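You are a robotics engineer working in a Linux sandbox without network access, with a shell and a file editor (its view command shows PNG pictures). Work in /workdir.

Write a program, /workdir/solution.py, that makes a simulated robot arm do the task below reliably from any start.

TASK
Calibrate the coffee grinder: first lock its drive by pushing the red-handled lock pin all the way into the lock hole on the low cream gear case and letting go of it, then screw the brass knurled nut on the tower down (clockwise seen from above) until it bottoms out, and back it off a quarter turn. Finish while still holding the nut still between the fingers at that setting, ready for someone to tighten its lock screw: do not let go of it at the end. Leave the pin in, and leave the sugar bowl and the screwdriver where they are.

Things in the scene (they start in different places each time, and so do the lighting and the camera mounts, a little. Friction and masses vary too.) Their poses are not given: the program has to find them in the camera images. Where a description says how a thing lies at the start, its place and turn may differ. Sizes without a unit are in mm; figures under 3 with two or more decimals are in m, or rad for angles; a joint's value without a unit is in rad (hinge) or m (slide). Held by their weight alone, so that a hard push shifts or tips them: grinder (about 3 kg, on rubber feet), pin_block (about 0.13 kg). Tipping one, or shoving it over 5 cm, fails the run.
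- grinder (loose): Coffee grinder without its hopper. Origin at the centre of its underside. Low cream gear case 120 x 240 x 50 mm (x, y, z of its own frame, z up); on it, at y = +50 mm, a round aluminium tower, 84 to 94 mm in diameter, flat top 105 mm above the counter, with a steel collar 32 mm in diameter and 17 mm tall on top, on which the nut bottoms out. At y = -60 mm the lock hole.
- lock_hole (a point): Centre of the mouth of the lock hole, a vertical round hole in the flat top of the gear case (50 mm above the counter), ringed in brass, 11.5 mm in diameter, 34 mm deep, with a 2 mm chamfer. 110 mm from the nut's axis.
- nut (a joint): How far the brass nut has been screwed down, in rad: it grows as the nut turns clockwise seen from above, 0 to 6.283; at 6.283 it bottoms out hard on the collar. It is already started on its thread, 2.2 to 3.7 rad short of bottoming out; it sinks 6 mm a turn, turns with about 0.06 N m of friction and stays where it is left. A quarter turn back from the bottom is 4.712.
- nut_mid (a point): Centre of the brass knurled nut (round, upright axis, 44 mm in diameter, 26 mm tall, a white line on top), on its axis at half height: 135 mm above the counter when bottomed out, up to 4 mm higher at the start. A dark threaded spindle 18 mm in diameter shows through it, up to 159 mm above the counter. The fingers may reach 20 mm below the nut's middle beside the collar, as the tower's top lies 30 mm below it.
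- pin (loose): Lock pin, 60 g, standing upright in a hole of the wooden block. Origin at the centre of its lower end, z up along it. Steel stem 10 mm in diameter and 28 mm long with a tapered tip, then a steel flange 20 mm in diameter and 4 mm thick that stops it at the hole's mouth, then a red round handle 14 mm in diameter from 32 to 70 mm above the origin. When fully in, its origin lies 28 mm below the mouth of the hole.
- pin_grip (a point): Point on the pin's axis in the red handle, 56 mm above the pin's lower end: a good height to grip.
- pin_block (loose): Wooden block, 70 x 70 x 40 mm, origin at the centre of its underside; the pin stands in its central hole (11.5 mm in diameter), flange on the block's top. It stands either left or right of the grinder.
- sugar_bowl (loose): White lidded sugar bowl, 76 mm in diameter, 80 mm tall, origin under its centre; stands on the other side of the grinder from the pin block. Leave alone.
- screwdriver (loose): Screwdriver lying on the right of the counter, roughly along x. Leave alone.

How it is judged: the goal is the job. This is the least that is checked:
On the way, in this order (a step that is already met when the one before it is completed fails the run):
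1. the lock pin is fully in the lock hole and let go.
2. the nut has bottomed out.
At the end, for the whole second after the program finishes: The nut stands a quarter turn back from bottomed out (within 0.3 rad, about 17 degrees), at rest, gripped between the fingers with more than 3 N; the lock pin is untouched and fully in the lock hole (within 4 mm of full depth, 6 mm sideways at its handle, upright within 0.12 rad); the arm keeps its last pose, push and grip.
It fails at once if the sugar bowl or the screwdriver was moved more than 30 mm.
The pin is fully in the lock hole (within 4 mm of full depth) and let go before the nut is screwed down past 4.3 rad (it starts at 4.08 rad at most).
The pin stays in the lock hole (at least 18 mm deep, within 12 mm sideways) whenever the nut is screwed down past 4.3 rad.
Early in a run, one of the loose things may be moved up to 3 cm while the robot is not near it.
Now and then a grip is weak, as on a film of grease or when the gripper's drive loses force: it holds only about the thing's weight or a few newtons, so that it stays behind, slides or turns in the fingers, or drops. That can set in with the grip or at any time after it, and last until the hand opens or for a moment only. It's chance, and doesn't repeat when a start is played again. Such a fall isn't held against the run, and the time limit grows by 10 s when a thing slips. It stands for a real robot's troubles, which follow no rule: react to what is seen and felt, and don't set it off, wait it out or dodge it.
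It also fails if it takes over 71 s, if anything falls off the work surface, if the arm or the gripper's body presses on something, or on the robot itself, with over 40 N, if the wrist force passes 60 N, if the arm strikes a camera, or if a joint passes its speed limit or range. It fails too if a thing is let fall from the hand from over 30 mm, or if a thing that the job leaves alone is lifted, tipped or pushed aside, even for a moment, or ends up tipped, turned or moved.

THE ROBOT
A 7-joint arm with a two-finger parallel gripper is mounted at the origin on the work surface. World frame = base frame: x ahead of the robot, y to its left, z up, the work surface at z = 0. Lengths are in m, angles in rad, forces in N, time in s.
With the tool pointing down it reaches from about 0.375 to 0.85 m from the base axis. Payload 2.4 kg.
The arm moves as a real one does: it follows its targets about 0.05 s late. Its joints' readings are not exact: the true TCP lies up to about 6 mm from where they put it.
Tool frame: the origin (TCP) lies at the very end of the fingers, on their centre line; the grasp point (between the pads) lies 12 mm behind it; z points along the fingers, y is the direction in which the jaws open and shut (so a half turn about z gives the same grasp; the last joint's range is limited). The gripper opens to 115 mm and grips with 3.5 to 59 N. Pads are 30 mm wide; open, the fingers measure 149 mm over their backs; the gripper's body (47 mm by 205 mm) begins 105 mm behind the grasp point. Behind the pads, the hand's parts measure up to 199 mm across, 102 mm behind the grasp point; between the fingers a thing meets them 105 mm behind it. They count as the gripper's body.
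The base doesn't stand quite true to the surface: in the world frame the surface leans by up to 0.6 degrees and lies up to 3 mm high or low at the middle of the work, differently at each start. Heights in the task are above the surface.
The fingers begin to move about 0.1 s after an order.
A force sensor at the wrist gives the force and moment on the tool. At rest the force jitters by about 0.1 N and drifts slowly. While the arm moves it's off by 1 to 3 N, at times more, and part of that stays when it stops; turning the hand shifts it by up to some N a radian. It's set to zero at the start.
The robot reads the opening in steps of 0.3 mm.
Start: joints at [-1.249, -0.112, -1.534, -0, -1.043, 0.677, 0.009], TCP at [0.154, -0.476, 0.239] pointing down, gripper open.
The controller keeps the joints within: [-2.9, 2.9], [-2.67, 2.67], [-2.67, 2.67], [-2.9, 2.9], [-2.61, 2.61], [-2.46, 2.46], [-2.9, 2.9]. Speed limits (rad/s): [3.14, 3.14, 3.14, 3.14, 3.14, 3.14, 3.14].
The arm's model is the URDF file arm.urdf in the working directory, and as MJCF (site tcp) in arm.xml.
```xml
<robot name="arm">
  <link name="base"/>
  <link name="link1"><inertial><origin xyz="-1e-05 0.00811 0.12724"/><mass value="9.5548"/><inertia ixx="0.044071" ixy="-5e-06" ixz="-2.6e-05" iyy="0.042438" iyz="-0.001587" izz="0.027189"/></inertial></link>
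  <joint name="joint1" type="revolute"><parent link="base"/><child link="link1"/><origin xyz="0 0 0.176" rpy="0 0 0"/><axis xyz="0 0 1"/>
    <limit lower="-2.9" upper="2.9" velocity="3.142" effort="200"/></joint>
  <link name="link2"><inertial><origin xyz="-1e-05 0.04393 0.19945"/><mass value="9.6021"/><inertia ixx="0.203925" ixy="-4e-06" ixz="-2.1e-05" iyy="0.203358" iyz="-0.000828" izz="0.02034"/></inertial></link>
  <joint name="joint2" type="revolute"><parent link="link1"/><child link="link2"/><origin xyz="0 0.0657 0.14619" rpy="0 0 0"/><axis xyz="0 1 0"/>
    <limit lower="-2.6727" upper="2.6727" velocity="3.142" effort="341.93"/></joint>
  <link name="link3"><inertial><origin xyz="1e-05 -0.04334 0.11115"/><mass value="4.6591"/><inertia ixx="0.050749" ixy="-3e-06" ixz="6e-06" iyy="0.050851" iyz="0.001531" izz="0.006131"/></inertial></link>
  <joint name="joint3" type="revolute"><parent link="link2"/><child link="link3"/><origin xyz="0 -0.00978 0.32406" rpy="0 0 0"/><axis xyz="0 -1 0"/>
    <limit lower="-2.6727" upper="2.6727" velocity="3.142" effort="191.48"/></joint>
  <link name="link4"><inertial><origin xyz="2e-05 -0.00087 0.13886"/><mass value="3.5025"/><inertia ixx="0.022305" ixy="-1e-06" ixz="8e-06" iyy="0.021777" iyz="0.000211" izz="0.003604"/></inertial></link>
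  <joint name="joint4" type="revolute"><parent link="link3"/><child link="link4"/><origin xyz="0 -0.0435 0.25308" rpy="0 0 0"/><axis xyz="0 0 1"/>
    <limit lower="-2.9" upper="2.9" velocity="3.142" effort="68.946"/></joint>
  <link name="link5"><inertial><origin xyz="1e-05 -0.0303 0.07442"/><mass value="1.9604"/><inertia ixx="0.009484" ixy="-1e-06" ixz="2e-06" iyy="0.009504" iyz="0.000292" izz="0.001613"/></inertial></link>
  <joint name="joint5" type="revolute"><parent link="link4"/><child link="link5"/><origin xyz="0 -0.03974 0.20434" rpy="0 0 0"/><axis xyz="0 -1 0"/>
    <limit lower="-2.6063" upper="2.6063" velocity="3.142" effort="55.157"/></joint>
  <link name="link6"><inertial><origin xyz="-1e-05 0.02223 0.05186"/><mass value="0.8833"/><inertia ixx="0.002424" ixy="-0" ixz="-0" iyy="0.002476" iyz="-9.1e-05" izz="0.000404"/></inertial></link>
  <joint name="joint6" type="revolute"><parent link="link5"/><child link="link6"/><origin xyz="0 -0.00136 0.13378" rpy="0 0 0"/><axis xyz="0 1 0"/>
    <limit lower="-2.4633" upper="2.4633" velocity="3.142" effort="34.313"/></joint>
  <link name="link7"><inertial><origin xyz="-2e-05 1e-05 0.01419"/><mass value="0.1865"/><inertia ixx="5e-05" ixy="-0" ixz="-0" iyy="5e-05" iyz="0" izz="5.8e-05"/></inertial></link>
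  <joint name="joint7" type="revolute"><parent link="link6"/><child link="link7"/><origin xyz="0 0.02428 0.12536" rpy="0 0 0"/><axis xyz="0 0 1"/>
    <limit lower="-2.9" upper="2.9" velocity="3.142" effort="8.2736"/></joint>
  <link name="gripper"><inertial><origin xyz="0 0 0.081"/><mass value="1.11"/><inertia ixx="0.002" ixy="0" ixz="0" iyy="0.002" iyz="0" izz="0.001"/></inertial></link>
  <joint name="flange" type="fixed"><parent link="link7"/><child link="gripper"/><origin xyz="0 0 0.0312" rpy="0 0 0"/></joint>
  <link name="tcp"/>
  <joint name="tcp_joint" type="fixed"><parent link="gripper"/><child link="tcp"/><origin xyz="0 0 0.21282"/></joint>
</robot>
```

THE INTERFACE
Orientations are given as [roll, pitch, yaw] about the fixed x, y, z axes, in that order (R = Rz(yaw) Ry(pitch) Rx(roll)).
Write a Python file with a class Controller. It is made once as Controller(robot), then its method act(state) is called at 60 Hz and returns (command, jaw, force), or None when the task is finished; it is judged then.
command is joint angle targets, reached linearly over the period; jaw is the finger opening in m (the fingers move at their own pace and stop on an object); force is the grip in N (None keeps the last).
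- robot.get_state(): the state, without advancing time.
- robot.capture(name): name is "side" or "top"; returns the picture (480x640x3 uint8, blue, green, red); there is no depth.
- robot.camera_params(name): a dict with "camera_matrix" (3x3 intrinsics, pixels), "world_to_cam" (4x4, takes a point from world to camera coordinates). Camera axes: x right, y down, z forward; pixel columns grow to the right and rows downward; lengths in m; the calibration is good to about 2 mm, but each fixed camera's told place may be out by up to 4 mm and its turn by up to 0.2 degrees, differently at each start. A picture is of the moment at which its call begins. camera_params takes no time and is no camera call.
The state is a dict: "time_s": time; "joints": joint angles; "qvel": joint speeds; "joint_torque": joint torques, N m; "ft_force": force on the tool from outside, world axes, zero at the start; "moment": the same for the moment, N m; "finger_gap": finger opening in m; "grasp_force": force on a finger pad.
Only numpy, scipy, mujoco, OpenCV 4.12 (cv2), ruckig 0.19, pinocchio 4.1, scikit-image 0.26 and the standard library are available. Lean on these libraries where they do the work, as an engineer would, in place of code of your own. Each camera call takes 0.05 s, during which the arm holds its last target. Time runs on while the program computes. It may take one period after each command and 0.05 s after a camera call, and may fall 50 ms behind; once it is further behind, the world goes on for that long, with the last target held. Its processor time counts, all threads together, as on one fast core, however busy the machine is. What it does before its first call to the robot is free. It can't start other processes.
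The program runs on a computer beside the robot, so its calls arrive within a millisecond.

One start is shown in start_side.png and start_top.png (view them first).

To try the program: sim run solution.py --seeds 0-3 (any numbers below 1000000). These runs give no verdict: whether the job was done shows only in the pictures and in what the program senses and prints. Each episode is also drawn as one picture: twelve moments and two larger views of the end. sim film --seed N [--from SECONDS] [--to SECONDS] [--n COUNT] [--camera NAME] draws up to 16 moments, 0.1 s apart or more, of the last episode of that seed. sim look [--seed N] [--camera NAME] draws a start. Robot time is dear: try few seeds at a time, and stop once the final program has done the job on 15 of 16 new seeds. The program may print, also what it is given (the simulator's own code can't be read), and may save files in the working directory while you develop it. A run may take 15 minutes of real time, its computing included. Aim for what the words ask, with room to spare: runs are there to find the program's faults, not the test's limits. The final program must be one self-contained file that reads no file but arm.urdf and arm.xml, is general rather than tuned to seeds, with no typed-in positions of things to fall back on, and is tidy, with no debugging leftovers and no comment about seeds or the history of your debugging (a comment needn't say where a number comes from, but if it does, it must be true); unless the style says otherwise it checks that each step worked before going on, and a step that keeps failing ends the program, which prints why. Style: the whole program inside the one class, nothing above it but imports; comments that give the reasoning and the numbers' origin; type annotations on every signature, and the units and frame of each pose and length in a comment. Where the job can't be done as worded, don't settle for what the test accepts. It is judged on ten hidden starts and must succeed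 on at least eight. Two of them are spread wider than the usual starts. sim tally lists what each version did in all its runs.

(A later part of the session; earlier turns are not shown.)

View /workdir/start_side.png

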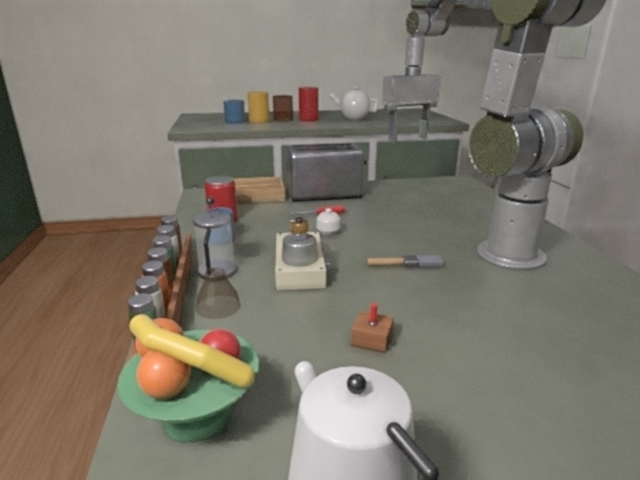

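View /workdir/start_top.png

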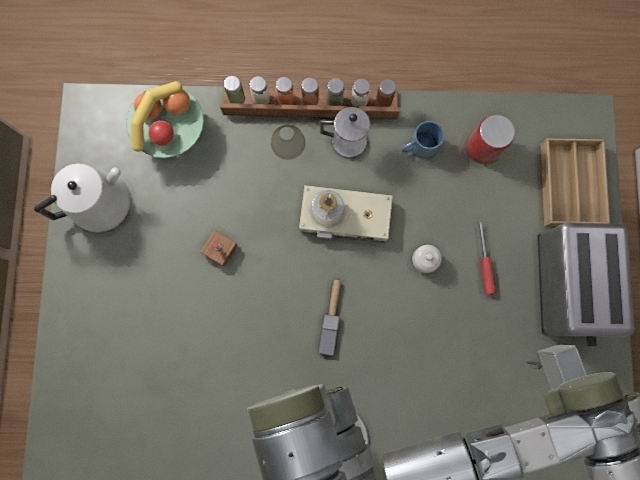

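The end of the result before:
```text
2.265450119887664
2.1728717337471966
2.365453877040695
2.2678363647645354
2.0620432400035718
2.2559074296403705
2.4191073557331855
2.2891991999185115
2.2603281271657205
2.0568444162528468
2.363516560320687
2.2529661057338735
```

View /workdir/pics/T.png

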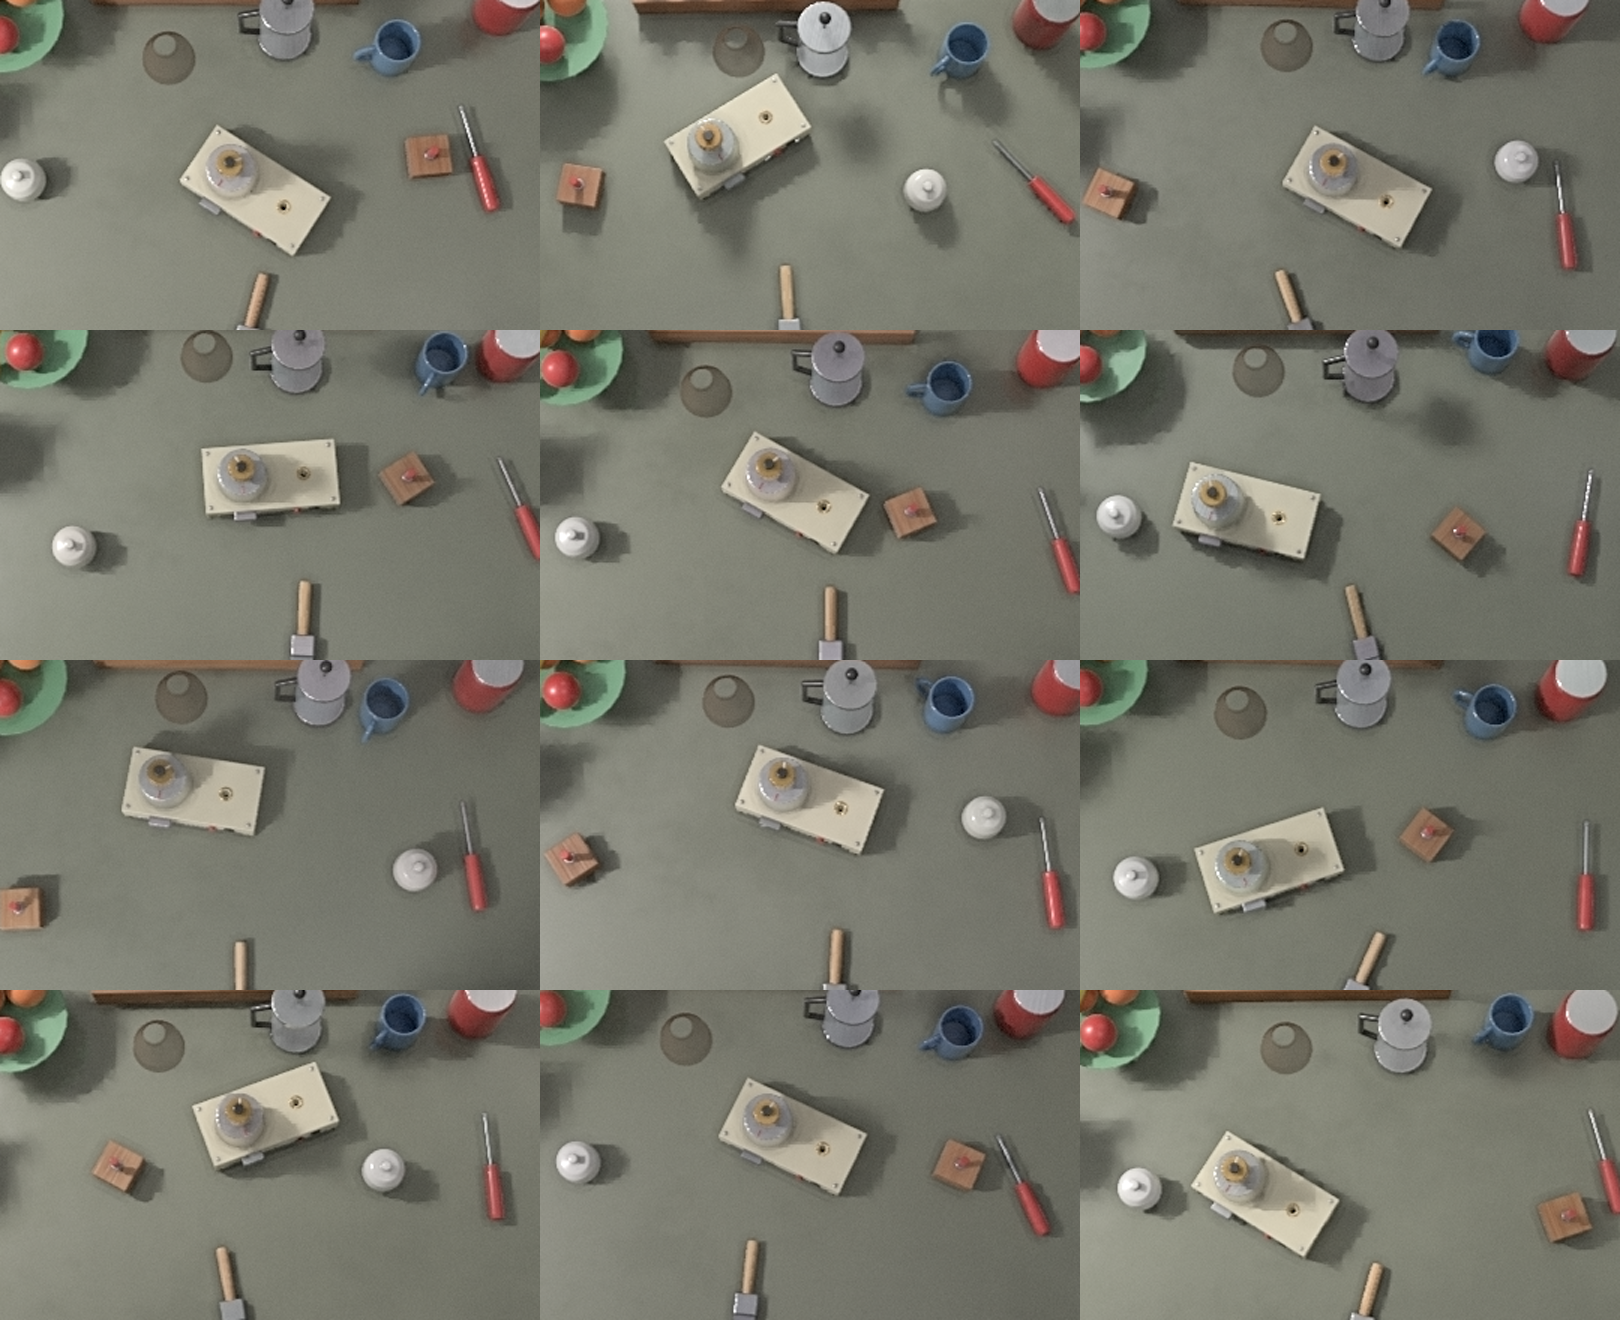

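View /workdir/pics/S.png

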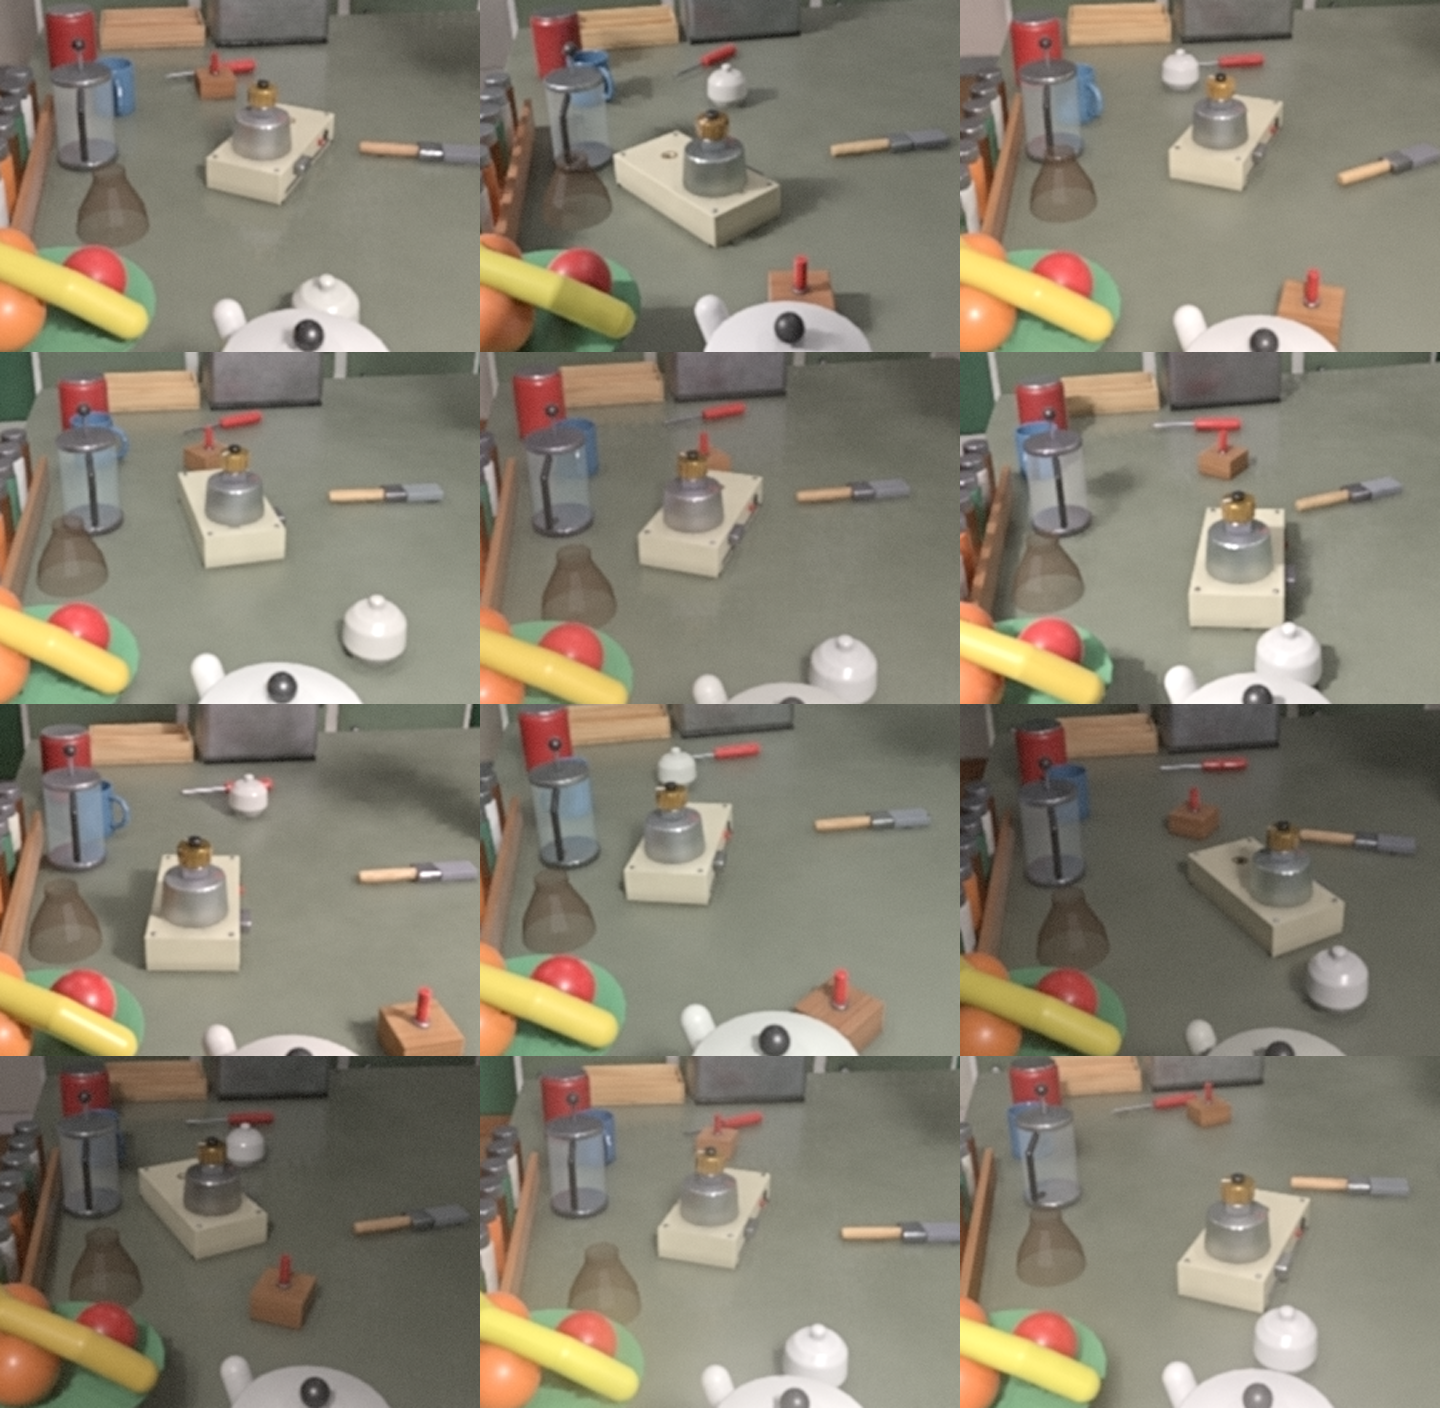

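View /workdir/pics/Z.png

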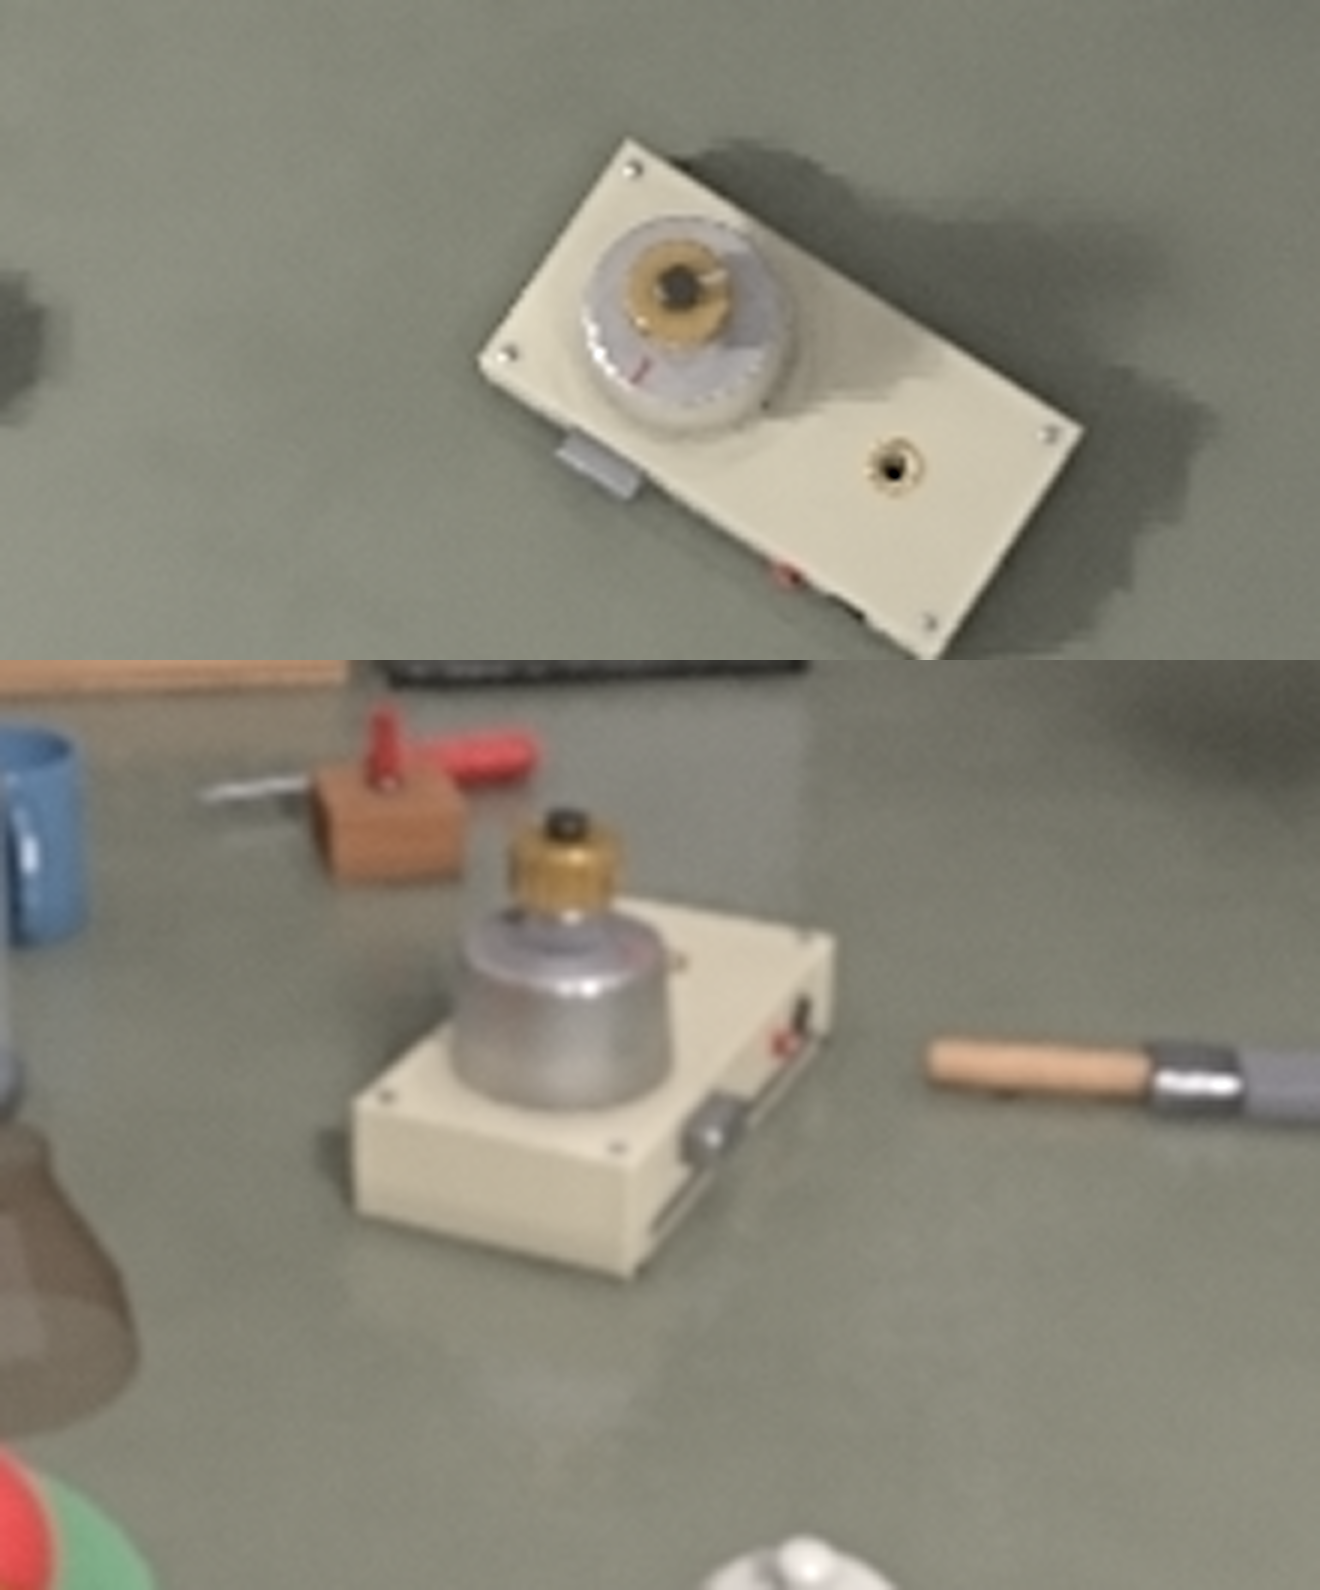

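```bash
cd /workdir; cat > p0.py <<'E'
import pickle,cv2,numpy as np
def proj(P,X):
    X=np.atleast_2d(X); h=X@P[:,:3].T+P[:,3]; return h[:,:2]/h[:,2:]
def PM(p): return p['camera_matrix']@p['world_to_cam'][:3]
out=[]
for i in range(12):
    d=pickle.load(open(f'data/s{i}.pkl','rb')); P=PM(d['top_p'])
    im=np.mean(d['top'],0).astype(np.float32)
    A=np.array([[0,-.002,.9],[-.002,0,.55],[0,0,.05],[0,0,1]])
    r=cv2.warpPerspective(im,P@A,(550,300),flags=cv2.WARP_INVERSE_MAP|cv2.INTER_LINEAR)
    b,g,rr=cv2.split(r); s=b+g+rr+1
    if i in(0,1,6,8):
        f=lambda x:cv2.cvtColor(np.clip(x,0,255).astype(np.uint8),cv2.COLOR_GRAY2BGR)
        out.append(np.hstack([r.astype(np.uint8),f((rr-b)*4+40),f((rr-g)/s*700+40)]))
cv2.imwrite('pics/R.png',np.vstack(out))
d=pickle.load(open('data/s0.pkl','rb'))
def tri(a,b):
    X=cv2.triangulatePoints(PM(d['top_p']),PM(d['side_p']),np.array(a,float),np.array(b,float));return (X[:3]/X[3]).ravel()
cv2.imwrite('pics/Z.png',np.hstack([d['top'][0],d['side'][0]]))
E
python p0.py
```

View /workdir/pics/R.png

View /workdir/pics/Z.png

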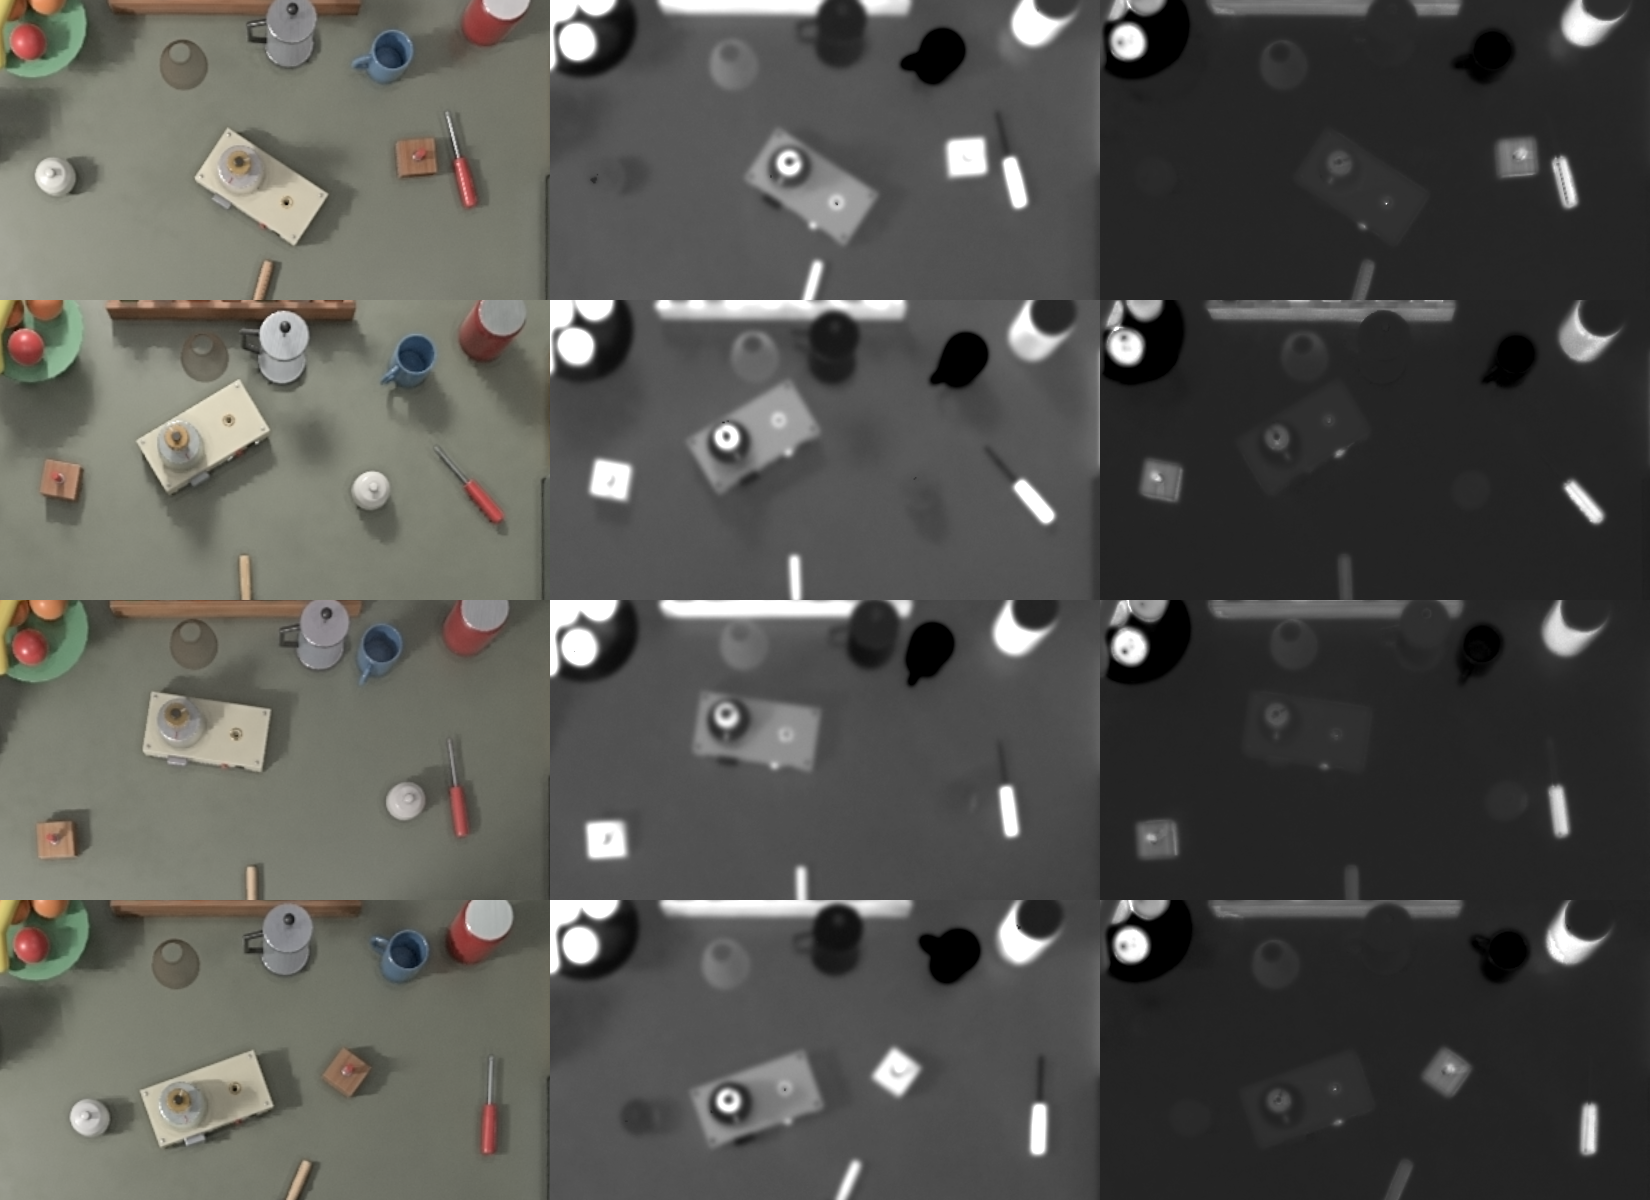

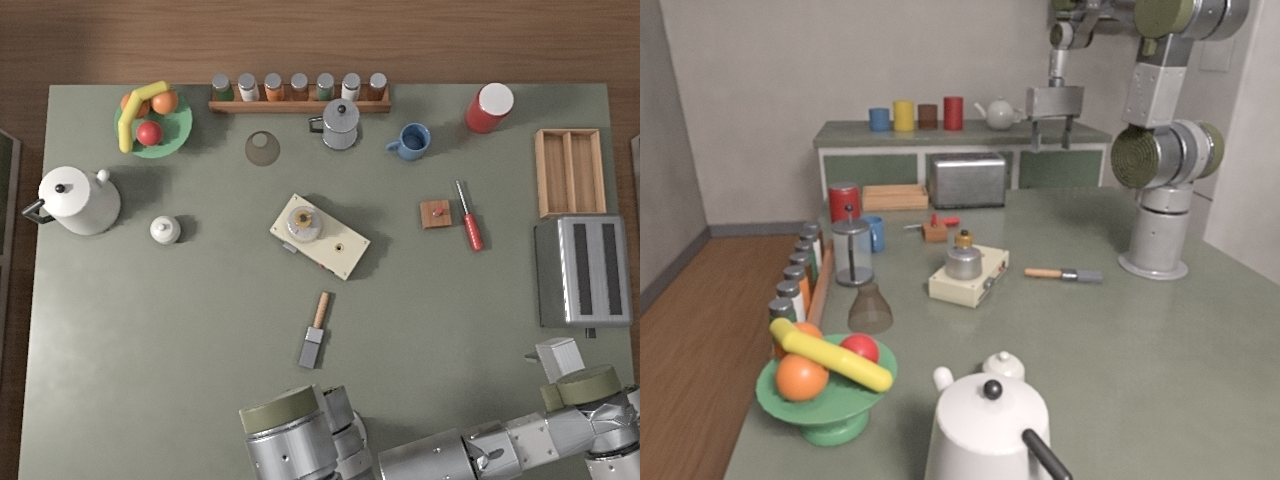

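```bash
cd /workdir; cat > p1.py <<'E'
import pickle,cv2,numpy as np,time
from scipy import ndimage, optimize
def proj(P,X):
    X=np.atleast_2d(X); h=X@P[:,:3].T+P[:,3]; return h[:,:2]/h[:,2:]
def PM(p): return p['camera_matrix']@p['world_to_cam'][:3]
def rot(a): return np.array([[np.cos(a),-np.sin(a)],[np.sin(a),np.cos(a)]])
O=np.array([.25,-.6]); C=.003
def plan(im,P,z):
    A=np.array([[0,C,O[0]],[C,0,O[1]],[0,0,z],[0,0,1]])
    return cv2.warpPerspective(im,P@A,(400,210),flags=cv2.WARP_INVERSE_MAP|cv2.INTER_LINEAR)
def match(m,half,yaws):
    n=int((np.hypot(*half)+.015)/C); g=np.mgrid[-n:n+1,-n:n+1].transpose(1,2,0)*C
    best=(-9,)
    for a in yaws:
        d=(np.abs(g@rot(a))-half).max(-1)
        i=d<0; o=(d>.003)&(d<.015)
        k=(i/i.sum()-o/o.sum()).astype(np.float32)
        _,v,_,(c,r)=cv2.minMaxLoc(cv2.filter2D(m,-1,k))
        if v>best[0]: best=(v,np.r_[O+C*np.array([r,c]),a])
    return best
def refine(f,P,eye,pose,half,h,dbg=None):
    for reach in(.008,.003):
        pts=[];nrm=[]
        for n in np.array([[1,0],[-1,0],[0,1],[0,-1]]):
            t=np.array([-n[1],n[0]]);L=abs(t@half)-.007
            facing=(eye[:2]-pose[:2])@rot(pose[2])@n>abs(n@half)
            z=0 if facing else h
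            u=np.linspace(-L,L,int(L/.002))
            w=(n*half+u[:,None]*t)@rot(pose[2]).T+pose[:2]
            s=np.arange(-reach,reach+1e-6,.00025)
            W=w[:,None]+s[:,None]*(rot(pose[2])@n)
            uv=proj(P,np.c_[W.reshape(-1,2),np.full(W.size//2,z)])
            pr=ndimage.map_coordinates(f,uv.T[::-1],order=1).reshape(len(u),-1)
            g=ndimage.gaussian_filter1d(pr,4,axis=1,order=1,mode='nearest')
            e=W[np.arange(len(u)),g.argmin(1)]
            pts.append(e);nrm.append(np.tile(n,(len(u),1)))
            if dbg is not None and reach<.004: dbg.append(proj(P,np.c_[e,np.full(len(e),z)]))
        pts=np.vstack(pts);nrm=np.vstack(nrm)
        r=optimize.least_squares(lambda p:(((pts-p[:2])@rot(p[2]))*nrm).sum(1)-np.abs(nrm)@half-p[3],np.r_[pose,0],loss='soft_l1',f_scale=.0005)
        pose=r.x[:3]
    return pose,r.x[3],np.median(abs(r.fun))
def blob(f,P,xy,z,rad):
    for _ in range(4):
        g=np.mgrid[-12:13,-12:13].reshape(2,-1).T*rad/12; g=g[np.hypot(*g.T)<rad]
        v=ndimage.map_coordinates(f,proj(P,np.c_[xy+g,np.full(len(g),z)]).T[::-1],order=1)
        w=np.clip((np.percentile(v,75)+v.min())/2-v,0,None); xy=xy+w@g/w.sum()
    return xy,v.min()/np.percentile(v,75)
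if __name__=='__main__':
  out=[]
  for i in range(12):
    d=pickle.load(open(f'data/s{i}.pkl','rb')); P=PM(d['top_p']); eye=np.linalg.inv(d['top_p']['world_to_cam'])[:3,3]
    t0=time.time()
    im=np.mean(d['top'][:2],0).astype(np.float32); gray=cv2.cvtColor(im,cv2.COLOR_BGR2GRAY)
    pl=plan(im,P,.05); b,g,r=cv2.split(pl); med=np.median(pl[::3,::3].reshape(-1,3),0)
    cream=((r-b>med[2]-med[0]+8)&(g>1.15*med[1])&(r-g<.4*(r-b))).astype(np.float32)
    sc,gp=match(cream,np.array([.06,.12]),np.radians(np.arange(-90,90,5)))
    dbg=[]
    gp,m,res=refine(gray,P,eye,gp,np.array([.06,.12]),.05,dbg)
    hole=gp[:2]+rot(gp[2])@[0,-.06]; nut=gp[:2]+rot(gp[2])@[0,.05]
    h2,hc=blob(gray,P,hole,.05,.011); n2,nc=blob(im[...,2],P,nut,.157,.016)
    pl=plan(im,P,.04); b,g,r=cv2.split(pl)
    wood=((r-g>.12*r)&(r-b>.25*r)&(g-b>.12*(r-b))&(r-b<.7*r)).astype(np.float32)
    sb,bp=match(wood,np.array([.035,.035]),np.radians(np.arange(0,90,10)))
    f=(im[...,2]-im[...,1])/(gray+10)
    bp,mb,rb=refine(f,P,eye,bp,np.array([.035,.035]),.04,dbg)
    t1=time.time()-t0
    ff=-(im[...,2]+im[...,0]-2*im[...,1])
    p2,_=blob(ff-ff.min(),P,bp[:2],.07,.016)
    print(i,'%.2f'%sc,gp.round(3),'m%.1f r%.1f'%(m*1e3,res*1e3),'hole',((h2-hole)*1e3).round(1),'%.2f'%hc,'nut',((n2-nut)*1e3).round(1),'%.2f'%nc,'| %.2f'%sb,bp.round(3),'m%.1f r%.1f'%(mb*1e3,rb*1e3),((p2-bp[:2])*1e3).round(1),'%.2f'%t1)
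  def tri(a,b):
    X=cv2.triangulatePoints(PM(d['top_p']),PM(d['side_p']),np.array(a,float),np.array(b,float));return (X[:3]/X[3]).ravel()
  d=pickle.load(open('data/s0.pkl','rb'));print(tri([341,108],[209,207]),tri([495,98],[204,189]))
E
python p1.py
```

```text
0 0.69 [ 0.53   0.028 -0.581] m-0.2 r0.6 hole [-2.7  0.5] 0.03 nut [-0.4 -1.6] 0.46 | 0.81 [ 0.591 -0.284  0.125] m0.1 r0.4 [-0.5 -3.3] 0.40
1 0.68 [0.63  0.145 0.537] m-0.0 r0.5 hole [-1.3 -1.4] 0.23 nut [-5.1 -2.1] 0.45 | 0.91 [0.544 0.436 1.38 ] m-0.0 r0.4 [ 2.1 -0.6] 0.34
2 0.62 [ 0.539 -0.012 -0.492] m-0.5 r0.7 hole [-2.3  1.5] 0.05 nut [-1.5 -0.9] 0.33 | 0.87 [0.52  0.437 1.216] m1.1 r0.4 [-0.1  2.4] 0.40
3 0.60 [0.589 0.028 0.094] m-1.1 r1.0 hole [-5.8  0.6] 0.22 nut [-4.3 -1.4] 0.42 | 0.92 [ 0.593 -0.224  0.577] m0.9 r0.4 [-1.  2.] 0.42
4 0.64 [ 0.583  0.047 -0.505] m-0.7 r0.5 hole [-3.6  0.5] 0.04 nut [-0.9 -1.7] 0.44 | 0.82 [ 0.549 -0.164  0.386] m1.4 r0.3 [-0.2  0.3] 0.43
5 0.64 [ 0.539  0.189 -0.261] m-0.9 r0.5 hole [-3.3 -1.3] 0.04 nut [-3.4 -3.2] 0.43 | 0.94 [ 0.492 -0.193  0.837] m0.5 r0.6 [0.9 1.9] 0.43
6 0.63 [ 0.642  0.138 -0.144] m-0.3 r0.6 hole [-3.8  0.1] 0.32 nut [ 1.4 -0.6] 0.59 | 0.88 [0.425 0.444 0.098] m0.3 r0.6 [-1.5  1.5] 0.43
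7 0.63 [ 0.622  0.028 -0.328] m-0.5 r0.9 hole [-4.5  1.1] 0.12 nut [-1.7 -1.8] 0.40 | 0.89 [0.501 0.452 0.555] m0.0 r0.5 [-0.3  3.5] 0.43
8 0.65 [0.506 0.138 0.343] m-0.8 r1.0 hole [-3.6 -0.5] 0.01 nut [-1.3 -2. ] 0.40 | 0.90 [ 0.561 -0.146  0.966] m1.2 r0.4 [0.2 1.5] 0.41
9 0.66 [0.656 0.013 0.332] m-0.1 r0.6 hole [-3.3  0.7] 0.16 nut [-0.6 -1. ] 0.43 | 0.93 [0.569 0.284 1.069] m0.7 r0.3 [1.5 2. ] 0.32
10 0.61 [ 0.587  0.029 -0.424] m-0.6 r0.8 hole [-2.8  1.3] 0.03 nut [-0.4 -1.7] 0.42 | 0.85 [ 0.543 -0.279  1.209] m0.5 r0.3 [-0.2  2.5] 0.33
11 0.66 [ 0.501  0.177 -0.563] m-0.8 r0.3 hole [-2.7 -0.9] 0.06 nut [-3.  -2.7] 0.42 | 0.85 [ 0.454 -0.366  0.314] m1.3 r0.2 [1.4 0.3] 0.33
[ 0.82521165 -0.02852955  0.19733772] [ 0.87498609 -0.43682296  0.12495262]
```

```bash
cd /workdir; cat > p2.py <<'E'
from p1 import *
out=[]
for i in (1,3,5,6,8,9):
    d=pickle.load(open(f'data/s{i}.pkl','rb')); P=PM(d['top_p']); eye=np.linalg.inv(d['top_p']['world_to_cam'])[:3,3]
    im=np.mean(d['top'],0).astype(np.float32); gray=cv2.cvtColor(im,cv2.COLOR_BGR2GRAY)
    pl=plan(im,P,.05); b,g,r=cv2.split(pl); med=np.median(pl[::3,::3].reshape(-1,3),0)
    cream=((r-b>med[2]-med[0]+8)&(g>1.15*med[1])&(r-g<.4*(r-b))).astype(np.float32)
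    sc,gp=match(cream,np.array([.06,.12]),np.radians(np.arange(-90,90,5)))
    dbg=[]
    gp,m,res=refine(gray,P,eye,gp,np.array([.06,.12]),.05,dbg)
    c=proj(P,np.r_[gp[:2],.05])[0].astype(int)-[58,45]
    v=cv2.resize(im[c[1]:c[1]+90,c[0]:c[0]+116].astype(np.uint8),None,fx=7,fy=7,interpolation=cv2.INTER_CUBIC)
    for p in np.vstack(dbg): cv2.circle(v,tuple(((p-c+.5)*7-.5).round().astype(int)),1,(255,0,0),-1)
    for y,z in((-.06,.05),(.05,.159)):
        p=proj(P,np.r_[gp[:2]+rot(gp[2])@[0,y],z])[0];cv2.circle(v,tuple(((p-c+.5)*7-.5).round().astype(int)),2,(0,255,0),-1)
    out.append(v)
cv2.imwrite('pics/Z.png',np.vstack([np.hstack(out[i:i+2]) for i in(0,2,4)]))
E
python p2.py
```

View /workdir/pics/Z.png

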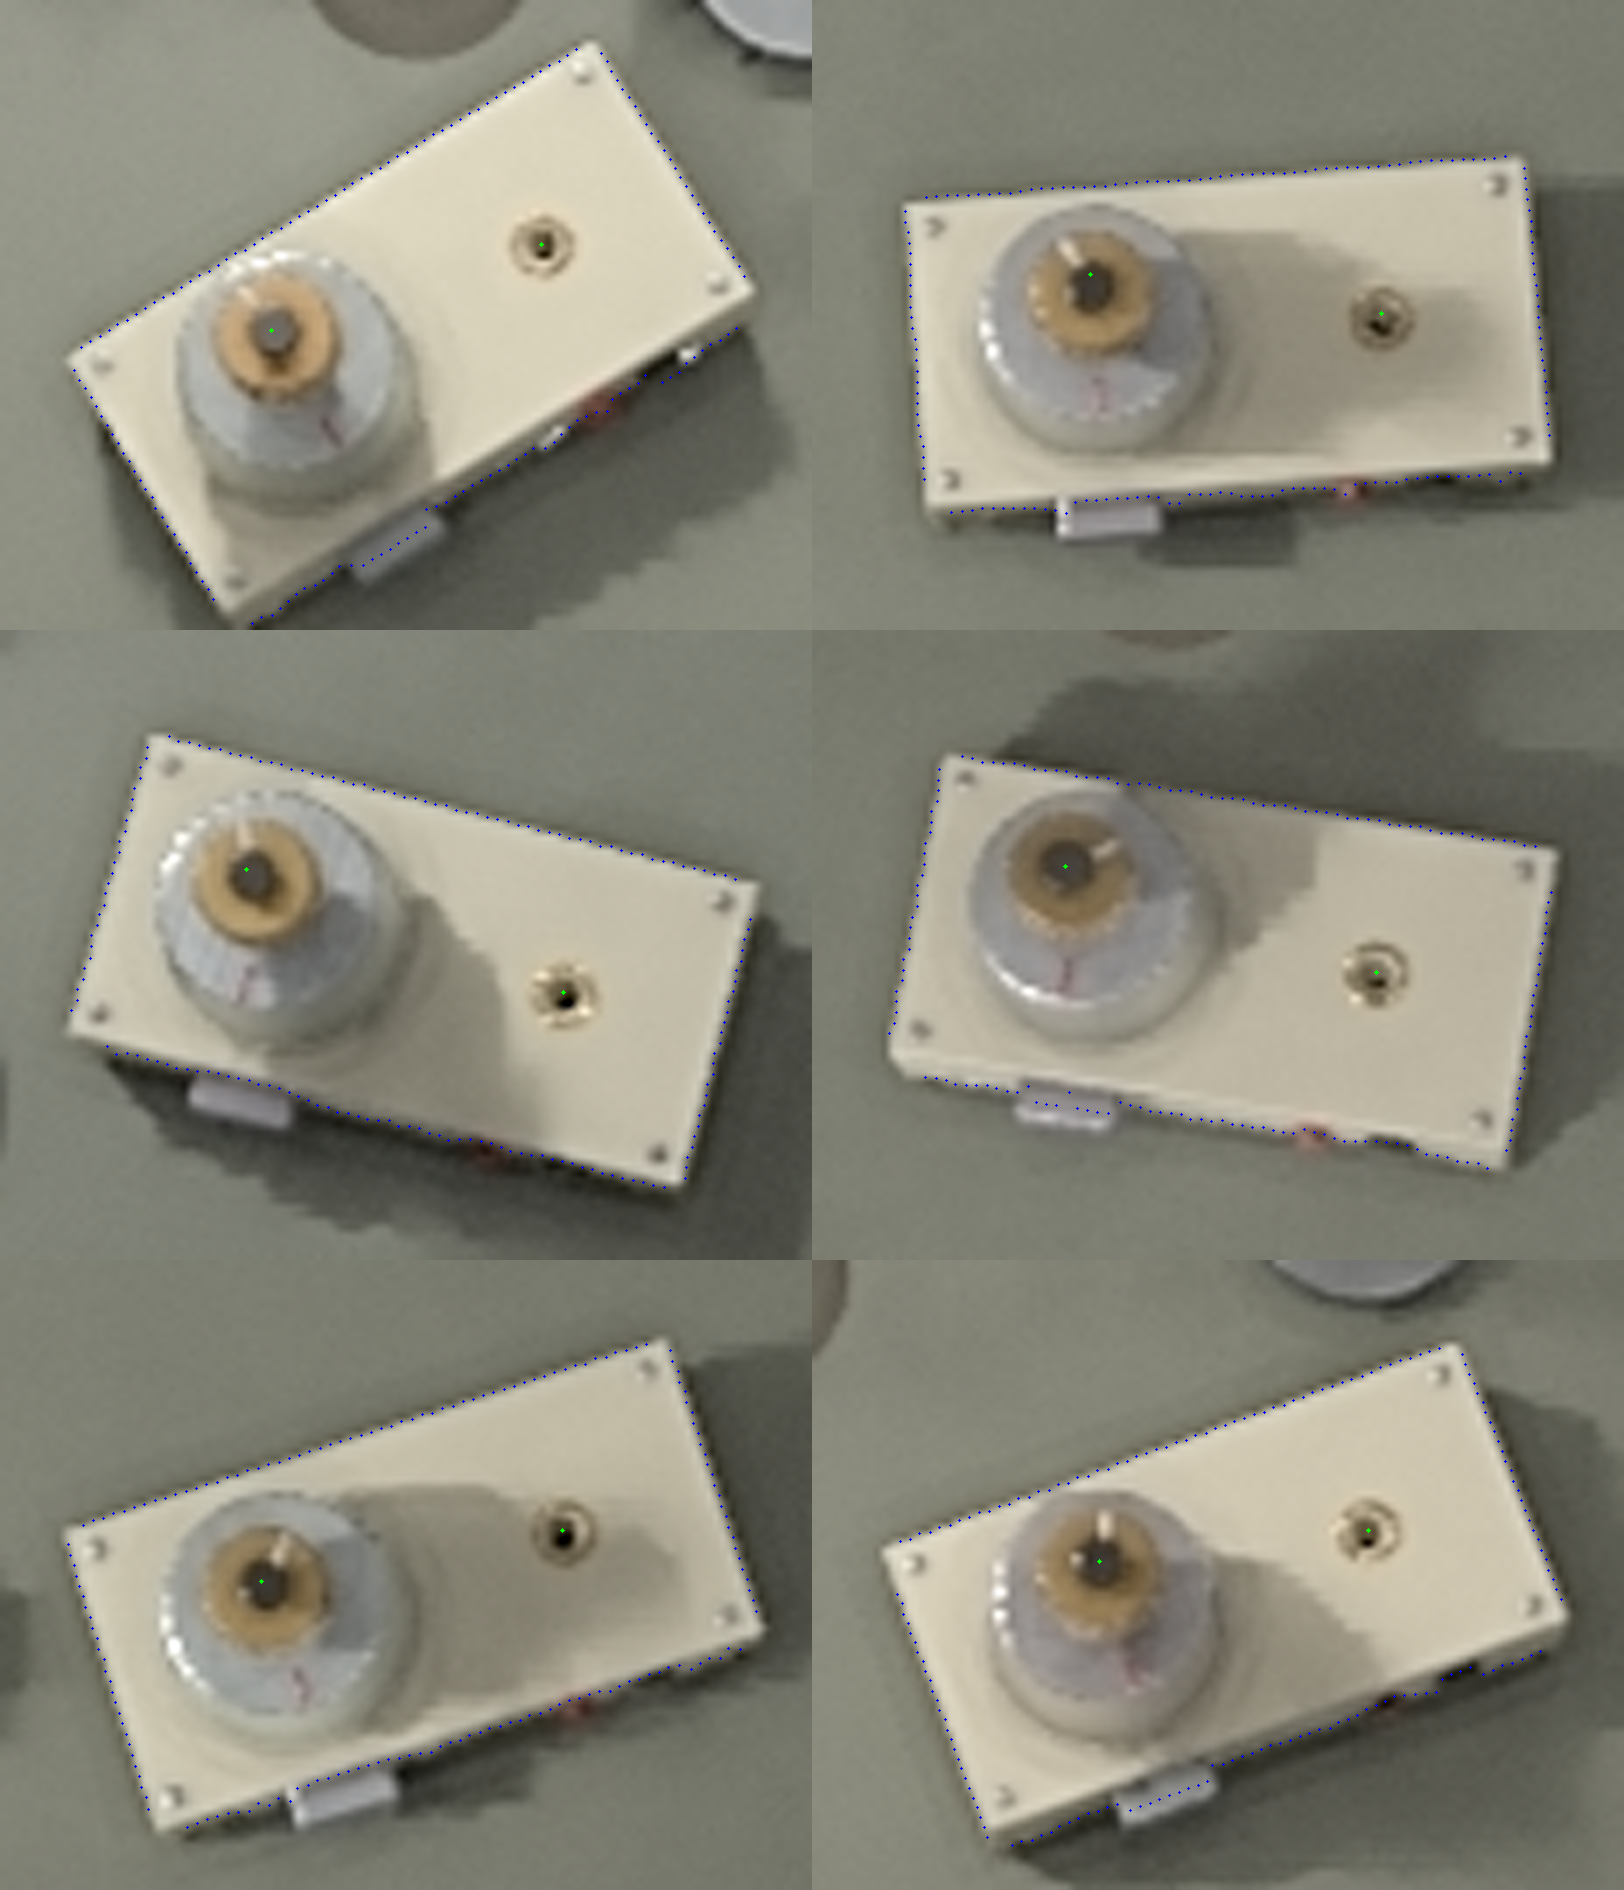

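```bash
cd /workdir; cat > exp.py <<'E'
import cv2, mujoco, numpy as np, ruckig, pickle, sys
from scipy.spatial.transform import Rotation
sys.path.insert(0,'/workdir')
exec(open('/workdir/p1.py').read().split("if __name__")[0])
class Controller:
    def __init__(s, robot):
        s.m=mujoco.MjModel.from_xml_path('arm.xml'); s.d=mujoco.MjData(s.m); s.robot=robot
        s.st=robot.get_state(); s.q=np.array(s.st['joints']); s.rest=s.q.copy()
        p,R=s.fk(s.q); s.pose=np.r_[p,np.arctan2(R[1,0],R[0,0]),0]; print(s.pose,R)
        s.jaw=.115; s.force=10; s.log=[]; s.tag=''; s.g=s.job()
    def fk(s,q):
        s.d.qpos[:]=q; mujoco.mj_kinematics(s.m,s.d); return s.d.site_xpos[0].copy(), s.d.site_xmat[0].reshape(3,3).copy()
    def ik(s):
        Rt=Rotation.from_euler('ZXY',[s.pose[3],np.pi,s.pose[4]]).as_matrix(); J=np.zeros((6,7)); fr=[0,1,2,3,4,6]
        for _ in range(3):
            p,R=s.fk(s.q); mujoco.mj_comPos(s.m,s.d); mujoco.mj_jacSite(s.m,s.d,J[:3],J[3:],0)
            e=np.r_[s.pose[:3]-p,Rotation.from_matrix(Rt@R.T).as_rotvec()]
            Ji=np.linalg.pinv(J); dq=np.zeros(7); dq[5]=.05*(s.rest[5]-s.q[5])
            s.q=s.q+Ji@e+dq-Ji@(J@dq)
    def act(s,st):
        s.st=st; s.tcp=s.fk(st['joints'])[0]
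        s.log.append(dict(st,tag=s.tag,tcp=s.tcp,pose=s.pose.copy(),qc=s.q.copy(),jaw=s.jaw))
        try: next(s.g)
        except StopIteration:
            pickle.dump(s.log,open('/workdir/data/log.pkl','wb')); return None
        s.ik(); return s.q.copy(),s.jaw,s.force
    def wait(s,t):
        for _ in range(int(t*60)): yield
    def move(s,goal,v=.5,w=2.):
        i=ruckig.InputParameter(5); i.current_position=list(s.pose); i.target_position=list(goal)
        i.max_velocity=[v]*3+[w,1]; i.max_acceleration=[1.5]*3+[7,3]; i.max_jerk=[10]*3+[50,20]; i.synchronization=ruckig.Synchronization.Phase
        tr=ruckig.Trajectory(5); ruckig.Ruckig(5).calculate(i,tr)
        for t in np.arange(1/60,tr.duration+1/60,1/60):
            s.pose=np.array(tr.at_time(min(t,tr.duration))[0]); yield
    def job(s):
        im=s.robot.capture('top').astype(np.float32); cp=s.robot.camera_params('top'); P=PM(cp); eye=np.linalg.inv(cp['world_to_cam'])[:3,3]
        gray=cv2.cvtColor(im,cv2.COLOR_BGR2GRAY)
        pl=plan(im,P,.05); b,g,r=cv2.split(pl); med=np.median(pl[::3,::3].reshape(-1,3),0)
        cream=((r-b>med[2]-med[0]+8)&(g>1.15*med[1])&(r-g<.4*(r-b))).astype(np.float32)
        sc,gp=match(cream,np.array([.06,.12]),np.radians(np.arange(-90,90,5)))
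        gp,m,res=refine(gray,P,eye,gp,np.array([.06,.12]),.05)
        nut=gp[:2]+rot(gp[2])@[0,.05]; print(nut)
        yaw=s.pose[3]+1.25+1.0
        s.tag='go'; s.jaw=0
        yield from s.move([*nut,.24,yaw,0]); yield from s.move([*nut,.175,yaw,0]); s.tag='settle'; yield from s.wait(.7)
        s.tag='down'; f0=s.st['ft_force'].copy()
        while s.st['ft_force'][2]-f0[2]<4 and s.pose[2]>.14:
            s.pose[2]-=.015/60; yield
        z=s.tcp[2]; print('z',z); s.tag='hold'; yield from s.wait(.4)
        s.tag='up'; yield from s.move([*nut,z+.01,yaw,0]); s.jaw=.08; yield from s.wait(.8)
        yield from s.move([*nut,z-.034,yaw,0])
        for k in range(4):
            s.tag='rest'; yield from s.wait(.3); f0=s.st['ft_force'].copy()
            s.tag='pinch'; s.force=3.5; s.jaw=.03; yield from s.wait(1.)
            a=s.pose[3]; ax=np.array([np.sin(a),-np.cos(a)]); f=(s.st['ft_force']-f0)[:2]@ax; gap=s.st['finger_gap']
            print(gap,f,s.st['grasp_force'],s.tcp-s.pose[:3])
            s.tag='open'; s.jaw=.075; yield from s.wait(.4)
            g=s.pose.copy(); g[:2]+=ax*np.sign(f)*(gap-.044)/2; g[3]+=np.pi/2*(1 if k in(0,2) else -1)*(k<3)
            s.tag='turn'; yield from s.move(g); print(g, s.q)
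        s.tag='grip'; s.force=30; s.jaw=.03; yield from s.wait(1.)
        s.tag='screw'; m0=s.st['moment'][2]
        while abs(s.st['moment'][2]-m0)<.3 and s.q[6]<2.8:
            s.pose[3]-=.8/60; s.pose[2]-=.8/60*.006/6.283; yield
        s.tag='hold'; yield from s.wait(.4)
        s.tag='back'; g=s.pose.copy(); g[3]+=1.57; g[2]+=.0015; yield from s.move(g,w=.8); s.tag='end'; yield from s.wait(.5)
E
sim run exp.py --seeds 0; python -c "import matplotlib" 
```

```text
seed 0: ran (26.23 s, 0.05 s of it while the program computed)
  peaks (forces smoothed over 0.04 s; joint_speed as a share of its limit): {'wrist_N': 11.51, 'joint_speed': 0.67}
  printed:
    [ 0.1526089  -0.46986965  0.23008123  1.88377644  0.        ] [[-0.30784467  0.95142633 -0.00442743]
     [ 0.95126369  0.30787411  0.01763308]
     [ 0.01813967  0.0012166  -0.99983472]]
    [0.55738365 0.06961377]
    z 0.15058025533163627
    0.04247 -7.057574176919631 3.2451581954956055 [ 0.00415784 -0.00091429  0.00025082]
    [0.55674317 0.07003212 0.11658026 5.70457276 0.        ] [ 1.32973094e-01  7.18269942e-02 -1.61983474e+00 -8.39082150e-17
     -7.73251476e-01  6.76679448e-01 -2.43000701e+00]
    0.073706 1.2950561447391493 3.499132990837097 [-0.00575887 -0.00269825 -0.00105884]
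    [0.54862062 0.05759686 0.11658026 4.13377644 0.        ] [ 1.12578048e-01  4.31092071e-02 -1.64945696e+00  6.35662459e-17
     -7.73826577e-01  6.75199905e-01 -8.79605734e-01]
    0.047675999999999996 -7.475962405140751 3.563333675265312 [ 3.29592714e-03 -1.95639282e-03  4.89263613e-05]
    [0.55015943 0.05659173 0.11658026 5.70457276 0.        ] [ 1.10459499e-01  4.69663391e-02 -1.64581126e+00 -9.45563144e-17
     -7.71796252e-01  6.77018805e-01 -2.45252061e+00]
    0.047127999999999996 7.270042212392739 3.5055767744779587 [-0.00243312 -0.00290961 -0.00023772]
    [0.54930414 0.05528231 0.11658026 5.70457276 0.        ] [ 1.08272851e-01  4.42102252e-02 -1.64848778e+00 -8.12858084e-17
     -7.72793227e-01  6.76101426e-01 -2.45470726e+00]
seed 0 drawn, picture: /workdir/pics/film_13_0.png
1 run
Traceback (most recent call last):
  File "<string>", line 1, in <module>
    import matplotlib
ModuleNotFoundError: No module named 'matplotlib'
```

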